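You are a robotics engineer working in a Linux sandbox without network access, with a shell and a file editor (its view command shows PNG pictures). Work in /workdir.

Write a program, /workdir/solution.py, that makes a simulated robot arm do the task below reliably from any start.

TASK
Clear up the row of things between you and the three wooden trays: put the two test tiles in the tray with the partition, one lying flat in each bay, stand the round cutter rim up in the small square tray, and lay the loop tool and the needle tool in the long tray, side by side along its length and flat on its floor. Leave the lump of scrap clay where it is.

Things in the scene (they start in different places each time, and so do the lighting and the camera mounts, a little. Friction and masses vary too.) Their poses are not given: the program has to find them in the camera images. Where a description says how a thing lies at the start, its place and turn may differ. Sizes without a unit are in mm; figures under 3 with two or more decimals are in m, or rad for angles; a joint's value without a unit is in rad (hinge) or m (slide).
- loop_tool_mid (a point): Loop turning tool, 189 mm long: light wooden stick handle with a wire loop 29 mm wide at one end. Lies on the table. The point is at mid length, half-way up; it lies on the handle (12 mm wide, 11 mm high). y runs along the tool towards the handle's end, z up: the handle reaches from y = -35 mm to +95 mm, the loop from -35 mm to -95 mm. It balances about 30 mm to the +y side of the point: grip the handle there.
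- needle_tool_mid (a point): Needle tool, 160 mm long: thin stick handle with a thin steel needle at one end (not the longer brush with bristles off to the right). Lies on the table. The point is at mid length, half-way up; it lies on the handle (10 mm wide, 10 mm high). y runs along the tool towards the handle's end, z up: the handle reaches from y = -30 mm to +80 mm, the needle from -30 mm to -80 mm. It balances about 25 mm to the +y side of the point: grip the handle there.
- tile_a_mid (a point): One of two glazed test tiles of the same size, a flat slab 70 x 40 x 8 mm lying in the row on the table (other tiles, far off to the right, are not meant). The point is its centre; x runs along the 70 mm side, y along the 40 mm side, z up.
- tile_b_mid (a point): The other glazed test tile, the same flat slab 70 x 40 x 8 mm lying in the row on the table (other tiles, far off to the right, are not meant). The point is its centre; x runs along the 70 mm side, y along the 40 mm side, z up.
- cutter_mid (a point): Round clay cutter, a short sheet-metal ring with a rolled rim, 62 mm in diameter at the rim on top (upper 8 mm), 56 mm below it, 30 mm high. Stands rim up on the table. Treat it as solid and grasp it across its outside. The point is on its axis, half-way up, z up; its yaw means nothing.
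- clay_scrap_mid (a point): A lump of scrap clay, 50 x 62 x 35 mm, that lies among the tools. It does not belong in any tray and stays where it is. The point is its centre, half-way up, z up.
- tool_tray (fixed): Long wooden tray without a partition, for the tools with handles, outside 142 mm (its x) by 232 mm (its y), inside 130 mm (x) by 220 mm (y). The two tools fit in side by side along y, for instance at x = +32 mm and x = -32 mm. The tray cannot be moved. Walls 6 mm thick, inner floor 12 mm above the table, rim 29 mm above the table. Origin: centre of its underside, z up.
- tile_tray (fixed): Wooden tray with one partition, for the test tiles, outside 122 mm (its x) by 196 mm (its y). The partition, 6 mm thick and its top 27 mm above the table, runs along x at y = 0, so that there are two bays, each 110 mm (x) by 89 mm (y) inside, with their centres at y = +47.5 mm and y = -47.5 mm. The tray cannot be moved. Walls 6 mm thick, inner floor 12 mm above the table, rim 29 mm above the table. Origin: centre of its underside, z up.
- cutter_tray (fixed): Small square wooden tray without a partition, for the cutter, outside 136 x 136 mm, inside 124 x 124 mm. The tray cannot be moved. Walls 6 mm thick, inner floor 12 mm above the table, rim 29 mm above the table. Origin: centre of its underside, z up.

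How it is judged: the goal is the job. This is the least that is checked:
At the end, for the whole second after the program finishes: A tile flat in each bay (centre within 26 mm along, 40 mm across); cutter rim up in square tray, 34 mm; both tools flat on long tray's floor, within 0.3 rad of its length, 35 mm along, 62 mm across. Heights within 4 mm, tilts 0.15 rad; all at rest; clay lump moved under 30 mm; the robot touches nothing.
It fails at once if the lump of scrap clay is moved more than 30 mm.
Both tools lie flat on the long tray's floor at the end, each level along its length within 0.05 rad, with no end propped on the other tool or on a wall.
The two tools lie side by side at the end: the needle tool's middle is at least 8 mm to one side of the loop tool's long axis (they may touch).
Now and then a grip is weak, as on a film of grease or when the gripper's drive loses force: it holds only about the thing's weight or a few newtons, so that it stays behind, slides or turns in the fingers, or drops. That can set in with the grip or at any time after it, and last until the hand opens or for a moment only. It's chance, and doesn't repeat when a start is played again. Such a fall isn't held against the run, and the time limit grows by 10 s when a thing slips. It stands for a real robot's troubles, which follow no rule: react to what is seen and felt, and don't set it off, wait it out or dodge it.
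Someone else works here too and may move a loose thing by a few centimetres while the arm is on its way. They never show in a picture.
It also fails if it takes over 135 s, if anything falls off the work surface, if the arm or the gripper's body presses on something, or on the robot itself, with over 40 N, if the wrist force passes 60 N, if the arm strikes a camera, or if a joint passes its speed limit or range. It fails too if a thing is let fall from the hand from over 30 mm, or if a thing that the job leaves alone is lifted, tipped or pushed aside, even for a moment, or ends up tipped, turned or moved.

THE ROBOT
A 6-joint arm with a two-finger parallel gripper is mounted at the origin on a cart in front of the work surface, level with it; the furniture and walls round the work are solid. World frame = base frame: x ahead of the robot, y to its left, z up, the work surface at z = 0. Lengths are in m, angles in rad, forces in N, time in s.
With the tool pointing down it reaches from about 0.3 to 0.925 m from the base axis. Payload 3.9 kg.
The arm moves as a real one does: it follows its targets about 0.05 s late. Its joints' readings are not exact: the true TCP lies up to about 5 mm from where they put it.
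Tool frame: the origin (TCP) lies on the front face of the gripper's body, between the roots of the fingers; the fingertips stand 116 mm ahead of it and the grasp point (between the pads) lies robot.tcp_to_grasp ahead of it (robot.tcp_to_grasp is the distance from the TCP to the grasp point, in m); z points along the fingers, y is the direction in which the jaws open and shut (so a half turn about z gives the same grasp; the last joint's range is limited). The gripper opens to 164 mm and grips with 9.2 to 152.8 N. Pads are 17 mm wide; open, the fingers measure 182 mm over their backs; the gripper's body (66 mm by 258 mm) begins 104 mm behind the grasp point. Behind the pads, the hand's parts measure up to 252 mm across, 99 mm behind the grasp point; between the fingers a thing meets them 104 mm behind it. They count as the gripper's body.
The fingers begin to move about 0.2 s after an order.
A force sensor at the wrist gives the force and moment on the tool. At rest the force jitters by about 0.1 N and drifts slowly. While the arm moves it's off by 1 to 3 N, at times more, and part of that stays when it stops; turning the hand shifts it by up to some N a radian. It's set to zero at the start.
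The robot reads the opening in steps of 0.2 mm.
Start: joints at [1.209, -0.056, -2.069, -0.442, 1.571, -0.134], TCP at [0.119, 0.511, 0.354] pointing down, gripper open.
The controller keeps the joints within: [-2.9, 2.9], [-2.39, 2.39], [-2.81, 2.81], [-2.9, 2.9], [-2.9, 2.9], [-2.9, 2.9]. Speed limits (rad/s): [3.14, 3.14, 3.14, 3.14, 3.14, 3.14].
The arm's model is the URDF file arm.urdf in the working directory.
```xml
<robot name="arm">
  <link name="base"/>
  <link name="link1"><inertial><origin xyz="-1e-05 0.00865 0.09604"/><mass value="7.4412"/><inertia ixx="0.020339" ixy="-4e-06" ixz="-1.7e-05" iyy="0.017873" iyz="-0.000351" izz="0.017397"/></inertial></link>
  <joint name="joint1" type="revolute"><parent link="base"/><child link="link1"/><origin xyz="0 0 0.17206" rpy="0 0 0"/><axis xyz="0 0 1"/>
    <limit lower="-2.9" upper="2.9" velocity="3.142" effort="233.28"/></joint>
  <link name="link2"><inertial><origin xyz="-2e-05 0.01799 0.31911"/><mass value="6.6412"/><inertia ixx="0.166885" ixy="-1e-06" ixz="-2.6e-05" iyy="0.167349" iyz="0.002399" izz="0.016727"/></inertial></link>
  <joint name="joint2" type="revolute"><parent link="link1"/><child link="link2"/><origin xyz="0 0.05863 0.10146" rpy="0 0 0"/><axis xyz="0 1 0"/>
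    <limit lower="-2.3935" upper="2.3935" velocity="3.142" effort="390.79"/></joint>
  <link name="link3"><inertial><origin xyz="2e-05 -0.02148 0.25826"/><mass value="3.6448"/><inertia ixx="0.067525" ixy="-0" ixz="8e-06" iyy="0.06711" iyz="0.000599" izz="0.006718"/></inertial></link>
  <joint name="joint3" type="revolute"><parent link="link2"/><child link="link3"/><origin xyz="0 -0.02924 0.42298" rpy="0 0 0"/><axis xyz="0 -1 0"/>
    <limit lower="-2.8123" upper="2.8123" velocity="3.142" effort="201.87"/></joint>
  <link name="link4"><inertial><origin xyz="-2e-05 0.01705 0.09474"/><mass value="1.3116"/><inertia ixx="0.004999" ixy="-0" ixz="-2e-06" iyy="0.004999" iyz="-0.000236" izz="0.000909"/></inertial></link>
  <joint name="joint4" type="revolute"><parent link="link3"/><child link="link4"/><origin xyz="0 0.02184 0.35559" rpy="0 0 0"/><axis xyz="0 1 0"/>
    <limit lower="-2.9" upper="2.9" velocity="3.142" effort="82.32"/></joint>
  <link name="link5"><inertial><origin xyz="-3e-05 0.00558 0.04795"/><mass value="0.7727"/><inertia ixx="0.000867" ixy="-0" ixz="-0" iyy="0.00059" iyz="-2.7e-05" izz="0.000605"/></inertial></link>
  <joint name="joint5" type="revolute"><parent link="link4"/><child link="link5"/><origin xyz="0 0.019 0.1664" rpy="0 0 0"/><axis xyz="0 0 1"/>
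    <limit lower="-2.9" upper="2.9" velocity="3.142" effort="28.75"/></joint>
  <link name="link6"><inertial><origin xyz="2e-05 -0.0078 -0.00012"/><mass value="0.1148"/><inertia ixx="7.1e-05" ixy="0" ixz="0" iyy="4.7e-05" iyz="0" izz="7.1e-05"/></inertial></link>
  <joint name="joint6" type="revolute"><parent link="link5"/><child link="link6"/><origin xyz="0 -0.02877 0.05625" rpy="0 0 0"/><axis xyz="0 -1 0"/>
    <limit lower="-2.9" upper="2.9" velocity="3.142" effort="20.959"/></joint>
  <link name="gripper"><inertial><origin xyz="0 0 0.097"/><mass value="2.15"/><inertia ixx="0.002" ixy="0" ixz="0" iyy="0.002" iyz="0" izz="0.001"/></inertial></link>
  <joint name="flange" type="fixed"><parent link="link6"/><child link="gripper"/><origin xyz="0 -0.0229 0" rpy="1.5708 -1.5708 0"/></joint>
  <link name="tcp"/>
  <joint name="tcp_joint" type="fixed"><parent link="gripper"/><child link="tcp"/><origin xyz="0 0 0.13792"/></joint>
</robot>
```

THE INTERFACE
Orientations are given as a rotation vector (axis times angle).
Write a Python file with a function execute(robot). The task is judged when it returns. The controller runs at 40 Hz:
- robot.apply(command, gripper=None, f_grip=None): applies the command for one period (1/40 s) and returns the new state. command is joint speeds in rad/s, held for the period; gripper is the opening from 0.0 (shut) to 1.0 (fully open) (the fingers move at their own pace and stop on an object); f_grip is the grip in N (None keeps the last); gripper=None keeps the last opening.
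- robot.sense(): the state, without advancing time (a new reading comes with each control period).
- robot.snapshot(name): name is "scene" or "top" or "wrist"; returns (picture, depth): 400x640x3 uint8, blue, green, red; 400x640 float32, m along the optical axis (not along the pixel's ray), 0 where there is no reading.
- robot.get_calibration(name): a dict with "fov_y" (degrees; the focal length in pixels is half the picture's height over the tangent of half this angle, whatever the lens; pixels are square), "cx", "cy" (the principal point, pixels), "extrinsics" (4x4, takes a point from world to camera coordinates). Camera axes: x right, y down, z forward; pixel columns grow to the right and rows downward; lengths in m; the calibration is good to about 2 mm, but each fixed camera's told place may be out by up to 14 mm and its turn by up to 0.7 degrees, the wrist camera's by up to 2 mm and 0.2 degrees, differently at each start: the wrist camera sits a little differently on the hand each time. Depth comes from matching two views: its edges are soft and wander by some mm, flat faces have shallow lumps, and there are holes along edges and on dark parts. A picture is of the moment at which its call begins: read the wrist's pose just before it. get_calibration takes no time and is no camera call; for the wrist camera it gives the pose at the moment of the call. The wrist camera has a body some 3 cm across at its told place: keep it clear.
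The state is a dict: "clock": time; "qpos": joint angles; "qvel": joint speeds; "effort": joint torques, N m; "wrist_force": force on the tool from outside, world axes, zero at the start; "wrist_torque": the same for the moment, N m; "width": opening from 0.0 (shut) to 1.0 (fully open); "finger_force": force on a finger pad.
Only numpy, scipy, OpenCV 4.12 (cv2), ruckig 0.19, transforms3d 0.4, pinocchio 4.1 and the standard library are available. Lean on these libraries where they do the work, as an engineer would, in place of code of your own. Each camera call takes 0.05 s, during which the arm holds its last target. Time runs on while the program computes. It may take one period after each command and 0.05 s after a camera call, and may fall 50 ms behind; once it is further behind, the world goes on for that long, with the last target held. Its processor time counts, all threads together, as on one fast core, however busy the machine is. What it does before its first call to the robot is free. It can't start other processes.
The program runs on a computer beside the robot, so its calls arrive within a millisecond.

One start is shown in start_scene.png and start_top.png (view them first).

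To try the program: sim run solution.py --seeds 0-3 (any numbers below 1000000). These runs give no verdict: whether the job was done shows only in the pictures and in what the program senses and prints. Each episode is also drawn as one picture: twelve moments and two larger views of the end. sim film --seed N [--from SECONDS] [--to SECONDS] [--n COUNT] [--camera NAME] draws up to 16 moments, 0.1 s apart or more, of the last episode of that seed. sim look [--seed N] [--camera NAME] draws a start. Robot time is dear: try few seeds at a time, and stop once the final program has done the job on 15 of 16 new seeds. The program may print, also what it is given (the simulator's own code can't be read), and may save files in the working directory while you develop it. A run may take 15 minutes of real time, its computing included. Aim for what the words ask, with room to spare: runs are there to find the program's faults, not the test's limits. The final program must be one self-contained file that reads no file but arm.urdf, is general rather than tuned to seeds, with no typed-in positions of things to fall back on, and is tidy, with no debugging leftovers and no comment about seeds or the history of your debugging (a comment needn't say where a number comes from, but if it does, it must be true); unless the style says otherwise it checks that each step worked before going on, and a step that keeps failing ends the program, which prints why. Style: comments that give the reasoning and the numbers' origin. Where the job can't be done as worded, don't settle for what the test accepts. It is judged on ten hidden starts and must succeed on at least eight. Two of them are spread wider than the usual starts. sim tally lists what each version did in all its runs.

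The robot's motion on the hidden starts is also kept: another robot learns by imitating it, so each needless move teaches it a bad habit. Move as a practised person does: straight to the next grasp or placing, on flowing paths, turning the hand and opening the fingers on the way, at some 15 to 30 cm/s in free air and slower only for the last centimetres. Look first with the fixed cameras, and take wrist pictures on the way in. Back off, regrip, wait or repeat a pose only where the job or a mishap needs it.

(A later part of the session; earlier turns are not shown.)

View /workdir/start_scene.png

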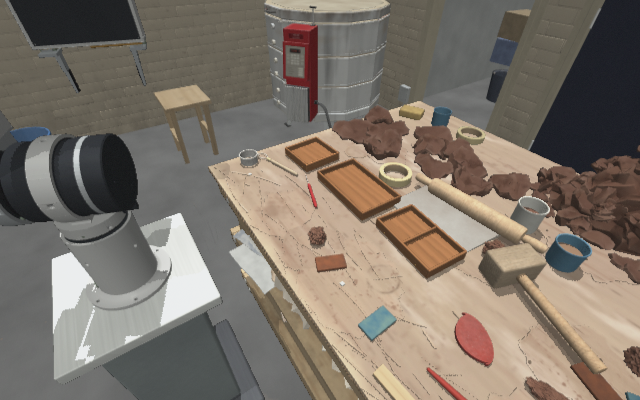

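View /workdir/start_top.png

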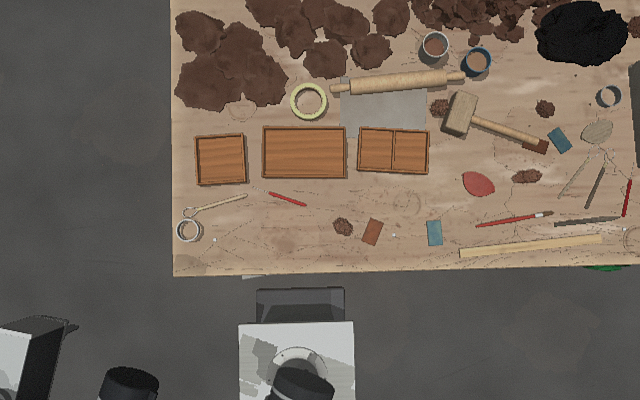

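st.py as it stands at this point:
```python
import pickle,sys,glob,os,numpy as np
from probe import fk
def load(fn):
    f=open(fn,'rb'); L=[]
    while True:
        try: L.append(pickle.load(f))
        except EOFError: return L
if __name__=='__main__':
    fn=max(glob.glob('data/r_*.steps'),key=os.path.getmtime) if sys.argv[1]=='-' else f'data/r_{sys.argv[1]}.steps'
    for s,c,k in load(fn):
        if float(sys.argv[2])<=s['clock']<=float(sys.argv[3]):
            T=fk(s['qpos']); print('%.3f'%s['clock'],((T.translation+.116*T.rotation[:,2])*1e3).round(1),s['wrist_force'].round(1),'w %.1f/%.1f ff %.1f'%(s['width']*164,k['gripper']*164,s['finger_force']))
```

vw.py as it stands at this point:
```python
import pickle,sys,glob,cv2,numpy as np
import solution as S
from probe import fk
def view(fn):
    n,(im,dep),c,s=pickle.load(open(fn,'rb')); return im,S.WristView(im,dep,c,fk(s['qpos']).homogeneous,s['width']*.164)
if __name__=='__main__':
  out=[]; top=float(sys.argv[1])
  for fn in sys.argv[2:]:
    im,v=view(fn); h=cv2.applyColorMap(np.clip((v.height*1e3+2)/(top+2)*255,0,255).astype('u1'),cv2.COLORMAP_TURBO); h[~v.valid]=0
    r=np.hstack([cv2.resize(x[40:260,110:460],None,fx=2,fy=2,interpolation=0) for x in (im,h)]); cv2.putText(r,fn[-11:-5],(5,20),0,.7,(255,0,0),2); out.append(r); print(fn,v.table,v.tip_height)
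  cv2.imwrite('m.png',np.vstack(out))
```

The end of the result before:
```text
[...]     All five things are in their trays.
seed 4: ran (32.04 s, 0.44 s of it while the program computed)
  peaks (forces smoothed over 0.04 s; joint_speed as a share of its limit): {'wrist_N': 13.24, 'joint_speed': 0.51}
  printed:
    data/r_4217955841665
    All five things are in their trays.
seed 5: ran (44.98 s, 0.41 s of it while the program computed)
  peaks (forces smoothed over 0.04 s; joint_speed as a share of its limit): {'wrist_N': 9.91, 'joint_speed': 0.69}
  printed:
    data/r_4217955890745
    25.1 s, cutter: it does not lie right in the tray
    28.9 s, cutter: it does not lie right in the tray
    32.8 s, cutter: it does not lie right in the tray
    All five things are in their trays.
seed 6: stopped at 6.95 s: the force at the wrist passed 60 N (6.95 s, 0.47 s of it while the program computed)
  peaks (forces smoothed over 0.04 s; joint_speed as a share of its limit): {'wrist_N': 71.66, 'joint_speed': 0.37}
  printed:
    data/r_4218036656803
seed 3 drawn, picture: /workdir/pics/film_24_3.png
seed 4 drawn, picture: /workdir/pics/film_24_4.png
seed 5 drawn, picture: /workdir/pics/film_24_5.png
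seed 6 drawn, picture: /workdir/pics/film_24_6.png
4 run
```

```bash
cd /workdir; cat data/r_4218036656803.txt; python3 st.py 4218036656803 6.3 7; grep -A1 -B1 -E "cutter" data/r_4217955890745.txt | grep -v "^--"; grep -h "touch_down" data/r_42*.txt | grep -v None
```

View /workdir/pics/film_24_6.png

```text
  0.52 wire_vote 3ms -1.00 (had 0.00)
  0.52 choose_grasp 2ms loop tool 0.009 3.14 0.012 0.009
  2.27 find_thing 22ms loop tool {} tip 123 [446.1 263.8 -54.4] d[0.  3.7 0. ] b -1.0 [0.001 0.   ]
  2.27 wire_vote 2ms -0.50 (had -1.00)
  2.29 choose_grasp 3ms loop tool 0.009 3.14 0.012 0.009
  2.59 find_thing 19ms loop tool {} tip 79 [448.3 262.  -54.4] d[ 2.2 -1.7  0. ] b -1.0 [0.007 0.   ]
  2.59 wire_vote 1ms -0.50 (had -1.50)
  3.94 touch_down 46ms h 2.5 touch -0.6 tz -1.4
  4.37 pick 205ms width 10.7 f 16.0
  6.24 find_tray 17ms long tray [629.9 -42.3  -0. ] d[ 1.1 -1.3  0.7]
  6.27 find_thing 6ms loop tool {'held': True} tip 68 [585.4 -46.7 -88.1] d[-1.8  4.3  0. ] b 67.0 [0.001 0.   ]
  6.27 wire_vote 1ms -0.50 (had -2.00)
  6.87 touch_down 26ms h 13.5 touch None tz -2.0
6.317 [593.6 -67.1  66.9] [-0.5  0.7 -0.7] w 10.7/0.0 ff 16.0
6.342 [594.8 -68.2  66.9] [-0.  -0.1 -0.3] w 10.7/0.0 ff 16.0
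6.367 [595.8 -69.2  66.8] [ 0.3 -1.   0.2] w 10.7/0.0 ff 16.0
6.392 [596.6 -69.8  66.6] [ 0.7 -0.7  1.6] w 10.7/0.0 ff 16.0
6.417 [597.  -70.1  66. ] [ 0.  -0.7  1.7] w 10.7/0.0 ff 16.0
6.442 [597.2 -70.3  65. ] [-1.5  0.1  0.8] w 10.7/0.0 ff 16.0
6.467 [597.6 -70.4  63.8] [-0.3 -0.2  0.3] w 10.7/0.0 ff 16.0
6.492 [598.1 -70.6  62.3] [-0.2  1.   0.8] w 10.7/0.0 ff 16.0
6.517 [598.4 -70.8  60.5] [-0.6  0.9  0.4] w 10.7/0.0 ff 16.0
6.542 [598.5 -71.2  58.5] [-0.4  0.5  0.5] w 10.7/0.0 ff 16.0
6.567 [598.5 -71.8  56.4] [-0.4  0.1  0.2] w 10.7/0.0 ff 16.0
6.592 [598.6 -72.6  54.1] [-0.9 -0.5 -0.2] w 10.7/0.0 ff 16.0
6.617 [598.6 -73.5  51.7] [-0.5 -1.1  0. ] w 10.7/0.0 ff 16.0
6.642 [598.7 -74.4  49. ] [-1.4 -0.8  0.6] w 10.7/0.0 ff 16.0
6.667 [598.9 -75.1  46. ] [-0.5 -1.1  1.4] w 10.7/0.0 ff 16.0
6.692 [599.1 -75.8  42.5] [ 0.4 -0.7  1.5] w 10.7/0.0 ff 16.0
6.717 [599.2 -76.1  38.7] [ 0.4 -0.   1.3] w 10.7/0.0 ff 16.0
6.742 [599.2 -76.3  34.5] [0.6 0.5 0.1] w 10.7/0.0 ff 16.0
6.767 [599.1 -76.3  30.3] [ 0.8  0.3 -0.7] w 10.7/0.0 ff 16.0
6.792 [599.  -76.3  26. ] [ 0.4 -0.4  0.9] w 10.7/0.0 ff 16.0
6.817 [598.8 -76.2  21.8] [ 0.3  0.1 -0. ] w 10.7/0.0 ff 16.0
6.842 [598.6 -76.2  17.9] [ 0.6 -0.  -0.7] w 10.7/0.0 ff 16.0
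6.867 [598.4 -76.2  14.5] [ 0.3 -0.5 -1.9] w 10.7/0.0 ff 16.0
6.892 [598.2 -76.1  11.5] [-0.3 -0.8 -2.1] w 10.7/21.7 ff 16.0
6.917 [598.8 -76.2  10. ] [-7.8  2.4 25.2] w 10.7/21.7 ff 16.1
6.942 [599.3 -76.4   9.5] [-71.2  17.1 106. ] w 11.0/21.7 ff 53.1
 18.93 lies_right 0ms blue tile True [ -0.5 -46.5]
 18.93 choose_grasp 3ms cutter 0.000 -2.60 0.062 0.009
 20.71 find_thing 7ms cutter {} tip 121 [443.7  62.6   0. ] d[-1.4  2.3  0. ] b -2.1 [0.034 0.034]
 20.73 choose_grasp 2ms cutter 0.000 -2.60 0.062 0.009
 21.06 find_thing 8ms cutter {} tip 79 [444.6  62.5   0. ] d[ 0.8 -0.2  0. ] b -0.1 [0.02  0.004]
 21.86 touch_down 28ms h 10.0 touch None tz -2.0
 24.33 touch_down 28ms h 22.0 touch None tz -2.1
 25.11 find_thing 7ms cutter {} tip 75 [544.  252.4  14.3] d[-1.5 -0.1  0. ] b 14.0 [-0.001 -0.305]
 25.13 lies_right 0ms cutter False [0.1 0.6]
 25.16 choose_grasp 3ms cutter 0.000 -2.60 0.062 0.009
 25.28 find_thing 5ms cutter {} tip 101 [543.9 252.5  14.3] d[-0.2  0.1  0. ] b 11.1 [ 0.019 -0.003]
 25.31 choose_grasp 4ms cutter 0.000 -2.20 0.062 0.009
 25.88 find_thing 5ms cutter {} tip 79 [544.2 252.1  14.3] d[ 0.3 -0.4  0. ] b 11.2 [-0.006 -0.005]
 26.48 touch_down 22ms h 22.0 touch None tz -2.1
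 28.13 touch_down 34ms h 22.0 touch None tz -2.1
 28.91 find_thing 6ms cutter {} tip 75 [544.2 251.2  14.3] d[-1.4 -0.6  0. ] b 13.9 [ 0.141 -0.233]
 28.93 lies_right 0ms cutter False [-0.4  0.5]
 28.96 choose_grasp 2ms cutter 0.000 -2.20 0.062 0.009
 29.08 find_thing 5ms cutter {} tip 101 [543.9 251.4  14.3] d[-0.3  0.1  0. ] b 11.2 [0.025 0.009]
 29.11 choose_grasp 4ms cutter 0.000 -2.40 0.062 0.009
 29.66 find_thing 8ms cutter {} tip 82 [544.1 251.6  14.3] d[0.1 0.2 0. ] b 11.5 [0.006 0.001]
 30.38 touch_down 19ms h 22.0 touch None tz -2.1
 32.03 touch_down 37ms h 22.0 touch None tz -2.0
 32.81 find_thing 6ms cutter {} tip 75 [544.7 251.6  14.3] d[-0.9 -0.4  0. ] b 13.9 [ 0.128 -0.218]
 32.83 lies_right 1ms cutter False [0.2 0.2]
 32.86 choose_grasp 3ms cutter 0.000 -2.40 0.062 0.009
 32.98 find_thing 5ms cutter {} tip 101 [544.4 251.8  14.3] d[-0.2  0.2  0. ] b 11.3 [0.018 0.009]
 33.01 choose_grasp 4ms cutter 0.000 -2.60 0.062 0.009
 33.56 find_thing 9ms cutter {} tip 82 [544.5 251.8  14.3] d[0.1 0.  0. ] b 11.7 [ 0.015 -0.003]
 34.28 touch_down 26ms h 22.0 touch None tz -2.1
 35.93 touch_down 36ms h 22.0 touch None tz -2.1
 36.71 find_thing 5ms cutter {} tip 75 [544.4 252.3  14.3] d[-1.2  0.   0. ] b 10.5 [-0.058 -0.045]
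 36.73 lies_right 0ms cutter True [0.5 0.4]
 36.73 choose_grasp 3ms loop tool -0.009 0.00 0.012 0.009
  3.99 touch_down 42ms h 2.5 touch 1.1 tz -3.3
 24.07 touch_down 20ms h 13.5 touch 16.9 tz -2.1
 29.34 touch_down 16ms h 22.0 touch 34.1 tz -2.2
  3.18 touch_down 31ms h 2.5 touch 2.1 tz -4.1
  3.77 touch_down 58ms h 2.5 touch -1.4 tz -0.9
 11.80 touch_down 23ms h 22.0 touch 27.4 tz -2.3
 18.10 touch_down 30ms h 13.5 touch 14.9 tz -2.6
 29.90 touch_down 30ms h 13.5 touch 15.0 tz -2.4
  3.94 touch_down 46ms h 2.5 touch -0.6 tz -1.4
```

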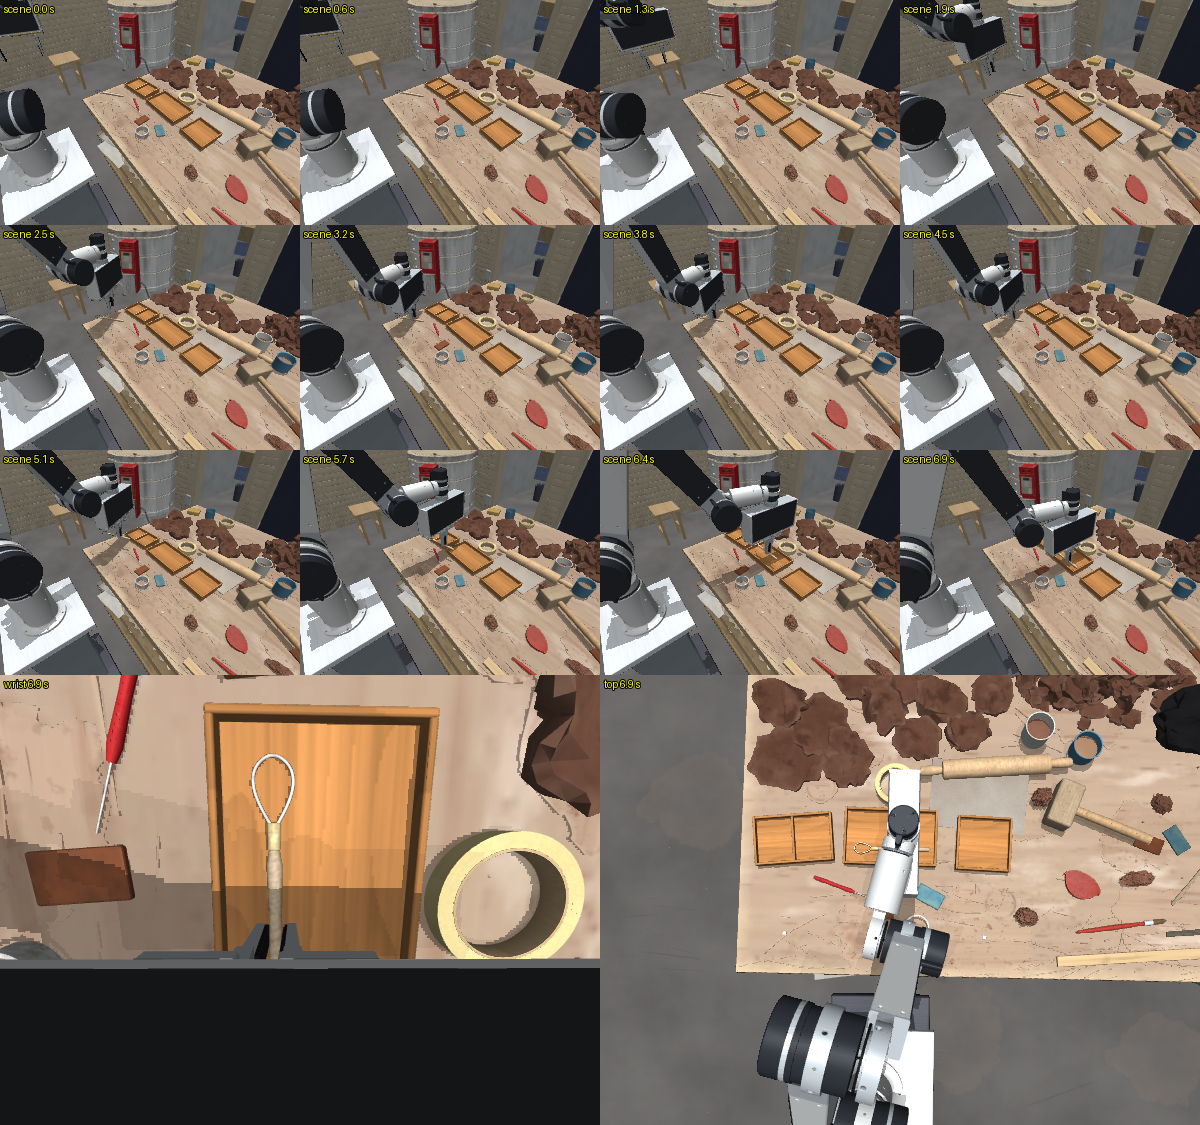

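```bash
cd /workdir; for f in data/r_42*.txt; do echo $f; grep touch_down $f | grep -v None; done; python3 st.py 4217958190787 28.8 29.6; python3 st.py 4217958190787 23.7 24.3;python3 st.py 4217955841665 11.3 12; python3 vw.py 60 data/r_4217955890745_0{25.0,28.8}*.view
```

View /workdir/m.png

```text
data/r_4217955841665.txt
  3.99 touch_down 42ms h 2.5 touch 1.1 tz -3.3
 24.07 touch_down 20ms h 13.5 touch 16.9 tz -2.1
 29.34 touch_down 16ms h 22.0 touch 34.1 tz -2.2
data/r_4217955890745.txt
  3.18 touch_down 31ms h 2.5 touch 2.1 tz -4.1
data/r_4217958190787.txt
  3.77 touch_down 58ms h 2.5 touch -1.4 tz -0.9
 11.80 touch_down 23ms h 22.0 touch 27.4 tz -2.3
 18.10 touch_down 30ms h 13.5 touch 14.9 tz -2.6
 29.90 touch_down 30ms h 13.5 touch 15.0 tz -2.4
data/r_4218036656803.txt
  3.94 touch_down 46ms h 2.5 touch -0.6 tz -1.4
28.800 [ 558.5 -291.8   66.3] [-0.7  0.   0.4] w 39.6/0.0 ff 16.0
28.825 [ 564.7 -294.6   66.3] [-1.   0.1 -1.7] w 39.6/0.0 ff 16.0
28.850 [ 570.9 -297.3   66.3] [-0.7 -0.5 -1.1] w 39.6/0.0 ff 16.0
28.875 [ 577.  -300.1   66.3] [ 1.2  1.3 -1.3] w 39.6/0.0 ff 16.0
28.900 [ 582.9 -302.9   66.3] [ 1.1  1.2 -1.1] w 39.6/0.0 ff 16.0
28.925 [ 588.5 -305.6   66.3] [ 0.3 -0.4 -1.9] w 39.6/0.0 ff 16.0
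28.950 [ 593.8 -308.4   66.3] [ 1.6 -1.9 -1.8] w 39.6/0.0 ff 16.0
28.975 [ 598.6 -311.1   66.3] [ 2.1 -0.6 -1. ] w 39.6/0.0 ff 16.0
29.000 [ 602.8 -313.8   66.3] [ 2.7 -1.  -0.8] w 39.6/0.0 ff 16.0
29.025 [ 606.5 -316.3   66.3] [ 2.5 -0.7 -1. ] w 39.6/0.0 ff 16.0
29.100 [ 612.2 -320.5   66.3] [-2.   0.8 -0.4] w 39.6/0.0 ff 16.0
29.125 [ 613.  -321.1   66.2] [-2.2  1.8 -0.5] w 39.6/0.0 ff 16.0
29.150 [ 614.3 -322.3   66.1] [-0.1  0.7 -1.5] w 39.6/0.0 ff 16.0
29.175 [ 615.6 -323.6   66. ] [ 0.7 -1.1 -1. ] w 39.6/0.0 ff 16.0
29.200 [ 616.6 -324.7   65.7] [ 1.2 -2.1  0.2] w 39.6/0.0 ff 16.0
29.225 [ 617.2 -325.4   65. ] [ 1.  -1.6  0.9] w 39.6/0.0 ff 16.0
29.250 [ 617.4 -325.8   63.8] [-1.5  0.7  0.2] w 39.6/0.0 ff 16.0
29.275 [ 617.5 -326.1   62.2] [ 0.7 -1.1  2. ] w 39.6/0.0 ff 16.0
29.300 [ 617.5 -326.3   60. ] [ 0.1 -0.9  3.1] w 39.6/0.0 ff 16.0
29.325 [ 617.3 -326.2   57.1] [ 0.4 -0.9  2.9] w 39.6/0.0 ff 16.0
29.350 [ 616.9 -326.1   53.5] [ 0.3 -1.3  1.8] w 39.6/0.0 ff 16.0
29.375 [ 616.5 -325.8   49.5] [-0.6 -0.2  1.5] w 39.6/0.0 ff 16.0
29.400 [ 616.1 -325.6   45.2] [-0.8  0.7  1. ] w 39.6/0.0 ff 16.0
29.425 [ 615.8 -325.4   40.7] [-0.1  0.4 -0.4] w 39.6/0.0 ff 16.0
29.450 [ 615.7 -325.3   36.3] [ 0.3  0.1 -0.3] w 39.6/0.0 ff 16.0
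29.475 [ 615.5 -325.2   32. ] [-0.4  0.1 -2.1] w 39.6/0.0 ff 16.0
29.500 [ 615.3 -325.1   28.1] [-0.9 -0.1 -2.7] w 39.6/0.0 ff 16.0
29.525 [ 615.2 -325.    24.6] [-1.  -0.7 -2.6] w 39.6/0.0 ff 16.0
29.550 [ 615.  -324.9   21.6] [-1.2 -0.1 -3. ] w 39.6/0.0 ff 16.0
29.575 [ 614.9 -324.9   19.3] [-0.5  0.9 -3.2] w 39.6/0.0 ff 16.0
29.600 [ 614.9 -324.9   17.5] [-0.6  0.2 -3. ] w 39.6/0.0 ff 16.0
23.700 [654.9 -53.2  12.4] [-0.3 -0.   0.1] w 10.2/21.2 ff 16.0
23.725 [654.9 -53.2  12.2] [-0.8  0.6  2.9] w 10.2/21.2 ff 16.0
23.750 [655.  -53.2  12.2] [-0.4  0.2  2.8] w 10.2/21.2 ff 16.0
23.775 [655.  -53.3  12.2] [-0.7  0.3  2.7] w 10.2/21.2 ff 16.0
23.800 [655.  -53.3  12.2] [-0.8  0.7  2.9] w 10.2/21.2 ff 16.0
23.825 [655.  -53.3  12.2] [-0.8  0.7  2.9] w 10.2/21.2 ff 16.0
23.850 [655.  -53.3  12.2] [-0.7  0.6  2.7] w 10.2/21.2 ff 16.0
23.875 [655.1 -53.3  12.2] [-0.7  0.7  2.7] w 10.2/21.2 ff 16.0
23.900 [655.  -53.3  12.1] [-0.   0.   0.3] w 11.2/21.2 ff 0.0
23.925 [654.9 -53.4  12. ] [-0.5  0.2 -0. ] w 13.4/21.2 ff 0.0
23.950 [654.7 -53.4  11.8] [-0.5  0.1 -0. ] w 16.2/21.2 ff 0.0
23.975 [654.7 -53.4  11.8] [-0.5 -0.2 -0.2] w 18.2/21.2 ff 0.0
24.000 [654.6 -53.4  11.7] [-0.2 -0.1 -0.5] w 19.4/21.2 ff 0.0
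24.025 [654.6 -53.4  11.7] [-0.1  0.1  0. ] w 20.2/21.2 ff 0.0
24.050 [654.6 -53.4  11.7] [ 0.8 -0.1 -0.2] w 20.7/21.2 ff 0.0
24.075 [654.3 -53.4  11.8] [ 0.6  0.1 -2. ] w 20.9/21.2 ff 0.0
24.100 [653.9 -53.3  12.2] [ 0.2  0.1 -2.2] w 20.9/21.2 ff 0.0
24.125 [653.5 -53.2  13.2] [ 0.2  0.3 -2.7] w 21.2/21.2 ff 0.0
24.150 [652.9 -53.1  14.8] [-1.1 -0.6 -3.3] w 21.2/21.2 ff 0.0
24.175 [652.6 -53.1  17.1] [-0.6 -0.1 -3.5] w 21.2/21.2 ff 0.0
24.200 [652.4 -53.   20.2] [-0.  -0.3 -3.4] w 21.2/21.2 ff 0.0
24.225 [652.4 -53.   24.1] [-0.2 -0.4 -2.4] w 21.2/21.2 ff 0.0
24.250 [652.5 -53.   28.6] [ 0.8  0.7 -2.5] w 21.2/21.2 ff 0.0
24.275 [652.6 -53.1  33.6] [-0.3  0.7 -1.6] w 21.2/21.2 ff 0.0
24.300 [652.7 -53.1  39. ] [-0.3 -0.1 -1.6] w 21.2/21.2 ff 0.0
11.317 [ 590.  -191.4   66. ] [-0.5  0.6 -1.8] w 39.6/0.0 ff 16.0
11.342 [ 592.5 -195.8   66. ] [-1.5  0.8 -1.3] w 39.6/0.0 ff 16.0
11.367 [ 594.9 -200.2   66. ] [-1.4  1.3 -0.7] w 39.6/0.0 ff 16.0
11.392 [ 597.3 -204.5   66. ] [-1.   0.5 -1.5] w 39.6/0.0 ff 16.0
11.417 [ 599.6 -208.7   66. ] [ 0.1 -0.3 -0.8] w 39.6/0.0 ff 16.0
11.442 [ 602.  -212.7   66. ] [ 0.2  0.6 -0.4] w 39.6/0.0 ff 16.0
11.467 [ 604.4 -216.5   66. ] [ 1.5 -0.7 -1.5] w 39.6/0.0 ff 16.0
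11.542 [ 608.6 -222.6   66.1] [-1.8  1.6 -0.4] w 39.6/0.0 ff 16.0
11.567 [ 609.4 -223.4   66. ] [-2.   3.  -0.9] w 39.6/0.0 ff 16.0
11.592 [ 610.7 -224.8   65.9] [-0.1  1.1 -0.8] w 39.6/0.0 ff 16.0
11.617 [ 612.1 -226.4   65.8] [ 0.4  0.2 -0.6] w 39.6/0.0 ff 16.0
11.642 [ 613.4 -227.7   65.6] [ 2.3 -0.7 -0.5] w 39.6/0.0 ff 16.0
11.667 [ 614.5 -228.8   65.2] [ 2.4 -0.2  1.4] w 39.6/0.0 ff 16.0
11.692 [ 615.1 -229.5   64.2] [ 1.1 -0.   1.5] w 39.6/0.0 ff 16.0
11.717 [ 615.4 -230.    62.7] [1.1 1.  1.5] w 39.6/0.0 ff 16.0
11.742 [ 615.8 -230.5   60.7] [-0.8  1.9  0.7] w 39.6/0.0 ff 16.0
11.767 [ 616.4 -231.1   58.4] [0.7 0.8 1.1] w 39.6/0.0 ff 16.0
11.792 [ 617.  -231.7   55.5] [1.5 0.1 2.4] w 39.6/0.0 ff 16.0
11.817 [ 617.4 -232.3   52. ] [ 1.1 -0.1  1.4] w 39.6/0.0 ff 16.0
11.842 [ 617.6 -232.8   48. ] [ 0.4 -0.8  0.9] w 39.6/0.0 ff 16.0
11.867 [ 617.7 -233.    43.7] [ 0.1 -0.7  0.8] w 39.6/0.0 ff 16.0
11.892 [ 617.7 -233.1   39.3] [-0.8 -0.4  1.1] w 39.6/0.0 ff 16.0
11.917 [ 617.5 -233.1   34.9] [-0.1  0.2 -0.2] w 39.6/0.0 ff 16.0
11.942 [ 617.3 -233.    30.7] [ 0.3 -0.1  0. ] w 39.6/0.0 ff 16.0
11.967 [ 617.1 -232.9   26.8] [ 0.6  0.6 -0.7] w 39.6/0.0 ff 16.0
11.992 [ 616.9 -232.8   23.3] [ 1.1 -0.  -1.6] w 39.6/0.0 ff 16.0
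data/r_4217955890745_025.06.view [-0.00776905 -0.00615153  0.00157721] 0.07471367421542371
data/r_4217955890745_028.86.view [-0.00737437 -0.0058876   0.00134438] 0.0746918018521876
```

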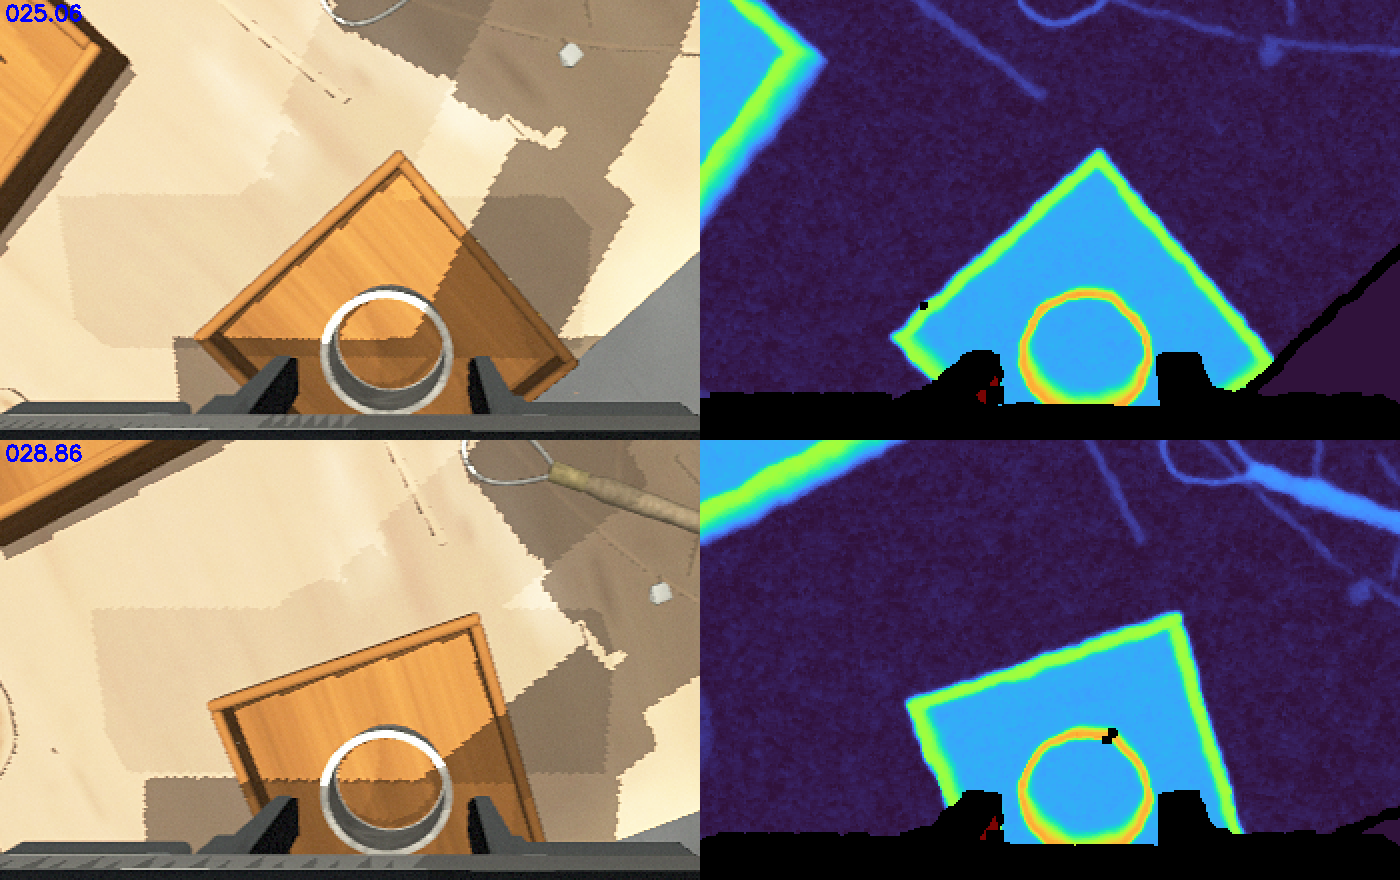

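```bash
cd /workdir; python3 st.py 4217955841665 29.0 29.5; echo; python3 st.py 4217955841665 23.85 24.2; echo; python3 st.py 4217958190787 11.55 11.95; echo;  python3 st.py 4217958190787 17.9 18.2; grep -B3 -A3 "touch 34.1" data/r_4217955841665.txt
```

```text
29.017 [605.4 186.2  73.6] [2.6 1.4 1.9] w 59.7/0.0 ff 16.0
29.042 [605.7 187.2  72.7] [1.6 0.8 2.1] w 59.7/0.0 ff 16.0
29.067 [605.8 188.1  71.3] [0.6 0.8 0.5] w 59.7/0.0 ff 16.0
29.092 [606.  189.   69.6] [1.3 0.4 2.6] w 59.7/0.0 ff 16.0
29.117 [605.8 189.9  67.2] [1.2 0.4 1.9] w 59.7/0.0 ff 16.0
29.142 [605.4 190.7  64.1] [0.8 0.9 2.1] w 59.7/0.0 ff 16.0
29.167 [604.7 191.4  60.4] [-0.1  0.7  2.5] w 59.7/0.0 ff 16.0
29.192 [604.  192.   56.3] [-0.8  1.2  1.7] w 59.7/0.0 ff 16.0
29.217 [603.5 192.4  52. ] [-1.2  0.7  0. ] w 59.7/0.0 ff 16.0
29.242 [603.  192.6  47.5] [-0.2 -0.7 -1.7] w 59.7/0.0 ff 16.0
29.267 [602.7 192.7  43.2] [-0.5 -1.3 -0.9] w 59.7/0.0 ff 16.0
29.292 [602.5 192.7  39. ] [ 0.3 -1.1 -0.8] w 59.7/0.0 ff 16.0
29.317 [602.4 192.6  35.2] [ 0.  -1.4 -1.5] w 59.7/0.0 ff 16.0
29.342 [602.2 192.6  31.9] [-6.6 -1.9 13.8] w 59.7/0.0 ff 15.9
29.367 [602.9 192.8  30.1] [-2.7  0.3 20.2] w 60.0/70.7 ff 16.0
29.392 [602.8 192.8  30.2] [ 1.1 -0.1 -1.8] w 59.7/70.7 ff 16.0
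29.417 [602.2 192.6  30.9] [ 0.  -0.2  1.3] w 59.7/70.7 ff 16.0
29.442 [601.9 192.6  31.3] [-0.1  0.9  0.6] w 59.7/70.7 ff 16.0
29.467 [601.8 192.6  31.5] [0.2 0.  0. ] w 59.7/70.7 ff 16.0
29.492 [601.8 192.6  31.6] [ 0.1  0.2 -0.4] w 59.7/70.7 ff 16.0

23.867 [663.4 -67.6  31.8] [ 0.9 -0.1 -0.8] w 10.7/0.0 ff 16.0
23.892 [663.2 -67.6  27.8] [ 0.5 -0.3 -1.2] w 10.7/0.0 ff 16.0
23.917 [663.  -67.6  24.2] [ 1.3 -1.4 -3. ] w 10.7/0.0 ff 16.0
23.942 [662.8 -67.5  21.3] [ 0.7 -0.2 -3.4] w 10.7/0.0 ff 16.0
23.967 [662.7 -67.5  18.9] [ 0.1 -0.4 -3.2] w 10.7/0.0 ff 16.0
23.992 [662.6 -67.5  17.1] [ 0.2  0.2 -2.4] w 10.7/0.0 ff 16.0
24.017 [662.6 -67.5  15.9] [ 0.5  0.7 -1.3] w 10.7/0.0 ff 16.0
24.042 [662.8 -67.5  15.2] [1.2 0.7 0. ] w 10.7/0.0 ff 16.0
24.067 [663.  -67.5  14.8] [-2.3  1.2  7.5] w 10.7/0.0 ff 16.0
24.092 [663.4 -67.6  14.8] [1.2 0.2 5.5] w 10.7/21.7 ff 16.0
24.117 [663.4 -67.6  14.9] [ 0.7 -0.1  0.2] w 10.7/21.7 ff 16.0
24.142 [663.4 -67.6  15.1] [ 0.6 -0.4  1.3] w 10.7/21.7 ff 16.0
24.167 [663.4 -67.6  15.3] [ 0.2 -0.1  0.9] w 10.7/21.7 ff 16.0
24.192 [663.3 -67.6  15.3] [ 0.4 -0.2  0.9] w 10.7/21.7 ff 16.0

11.550 [565.8 198.7  59.9] [0.3 0.2 1.4] w 59.5/0.0 ff 16.0
11.575 [565.8 198.7  55.7] [-0.2  0.6  0.8] w 59.5/0.0 ff 16.0
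11.600 [565.6 198.7  51.4] [ 0.3 -0.1 -0.5] w 59.5/0.0 ff 16.0
11.625 [565.5 198.7  46.9] [ 0.4  0.2 -1.5] w 59.5/0.0 ff 16.0
11.650 [565.3 198.6  42.6] [ 1. -1. -2.] w 59.5/0.0 ff 16.0
11.675 [565.1 198.6  38.5] [-0.1 -0.7 -1.7] w 59.5/0.0 ff 16.0
11.700 [564.9 198.5  34.7] [-0.4 -0.  -2.2] w 59.5/0.0 ff 16.0
11.725 [564.7 198.5  31.4] [ 0.   0.4 -3.1] w 59.5/0.0 ff 16.0
11.750 [564.6 198.5  28.7] [ 0.6 -0.1 -3.6] w 59.5/0.0 ff 16.0
11.775 [564.4 198.4  26.5] [-0.6 -0.6 -3. ] w 59.5/0.0 ff 16.0
11.800 [564.5 198.4  25.1] [-9.7 -1.1 17.4] w 59.5/0.0 ff 16.0
11.825 [565.3 198.6  24.9] [-2.  -0.  17.5] w 59.5/70.5 ff 16.0
11.850 [565.4 198.7  25.1] [-0.3  0.2  1.8] w 59.5/70.5 ff 16.0
11.875 [565.2 198.6  25.3] [-0.  -0.4 -0.1] w 59.5/70.5 ff 16.0
11.900 [564.9 198.5  25.3] [-0.  -0.3 -0.8] w 59.5/70.5 ff 16.0
11.925 [564.8 198.4  25.3] [-0.1  0.1 -1. ] w 59.5/70.5 ff 16.0
11.950 [564.8 198.5  25.3] [ 0.2  0.1 -1.1] w 59.5/70.5 ff 16.0

17.900 [ 615.8 -231.7   14.4] [-0.3 -0.5 -1.1] w 39.6/0.0 ff 16.0
17.925 [ 616.  -231.8   14.1] [ 0.3 -0.1 -0.7] w 39.6/0.0 ff 16.0
17.950 [ 616.1 -231.9   13.8] [-0.1 -0.2 -0.7] w 39.6/0.0 ff 16.0
17.975 [ 616.2 -231.9   13.5] [ 0.2 -0.2 -0.5] w 39.6/0.0 ff 16.0
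18.000 [ 616.2 -232.    13.2] [ 0.3 -0.4 -0.6] w 39.6/0.0 ff 16.0
18.025 [ 616.2 -232.    13. ] [-0.1 -0.7 -0.6] w 39.6/0.0 ff 16.0
18.050 [ 616.1 -232.    12.6] [-0.3 -0.8 -0.8] w 39.6/0.0 ff 16.0
18.075 [ 616.1 -232.    12.4] [-0.1 -0.4 -0.7] w 39.6/0.0 ff 16.0
18.100 [ 616.2 -232.    12.3] [-2.2  0.6  5.3] w 39.6/0.0 ff 16.0
18.125 [ 616.3 -232.1   12.3] [-0.5 -0.2  4.6] w 39.6/50.6 ff 16.0
18.150 [ 616.2 -232.1   12.4] [ 0.3 -1.2 -1.1] w 39.6/50.6 ff 16.0
18.175 [ 616.1 -232.1   12.7] [ 0.9 -1.2  0.4] w 39.6/50.6 ff 16.0
18.200 [ 616.  -232.1   12.7] [ 0.4 -1.  -0.3] w 39.6/50.6 ff 16.0
 27.24 touch_down 27ms h 22.0 touch None tz -2.1
 27.57 pick 134ms width 59.7 f 16.0
 28.87 find_tray 15ms square tray [601.7 192.8  86.7] d[-4.5  5.1  0. ]
 29.34 touch_down 16ms h 22.0 touch 34.1 tz -2.2
 30.07 find_thing 6ms cutter {} tip 76 [601.7 192.8  -0. ] d[-0.9  0.1  0. ] b 11.4 [-0.007  0.007]
 30.09 lies_right 1ms cutter True [-0.  0.]
```

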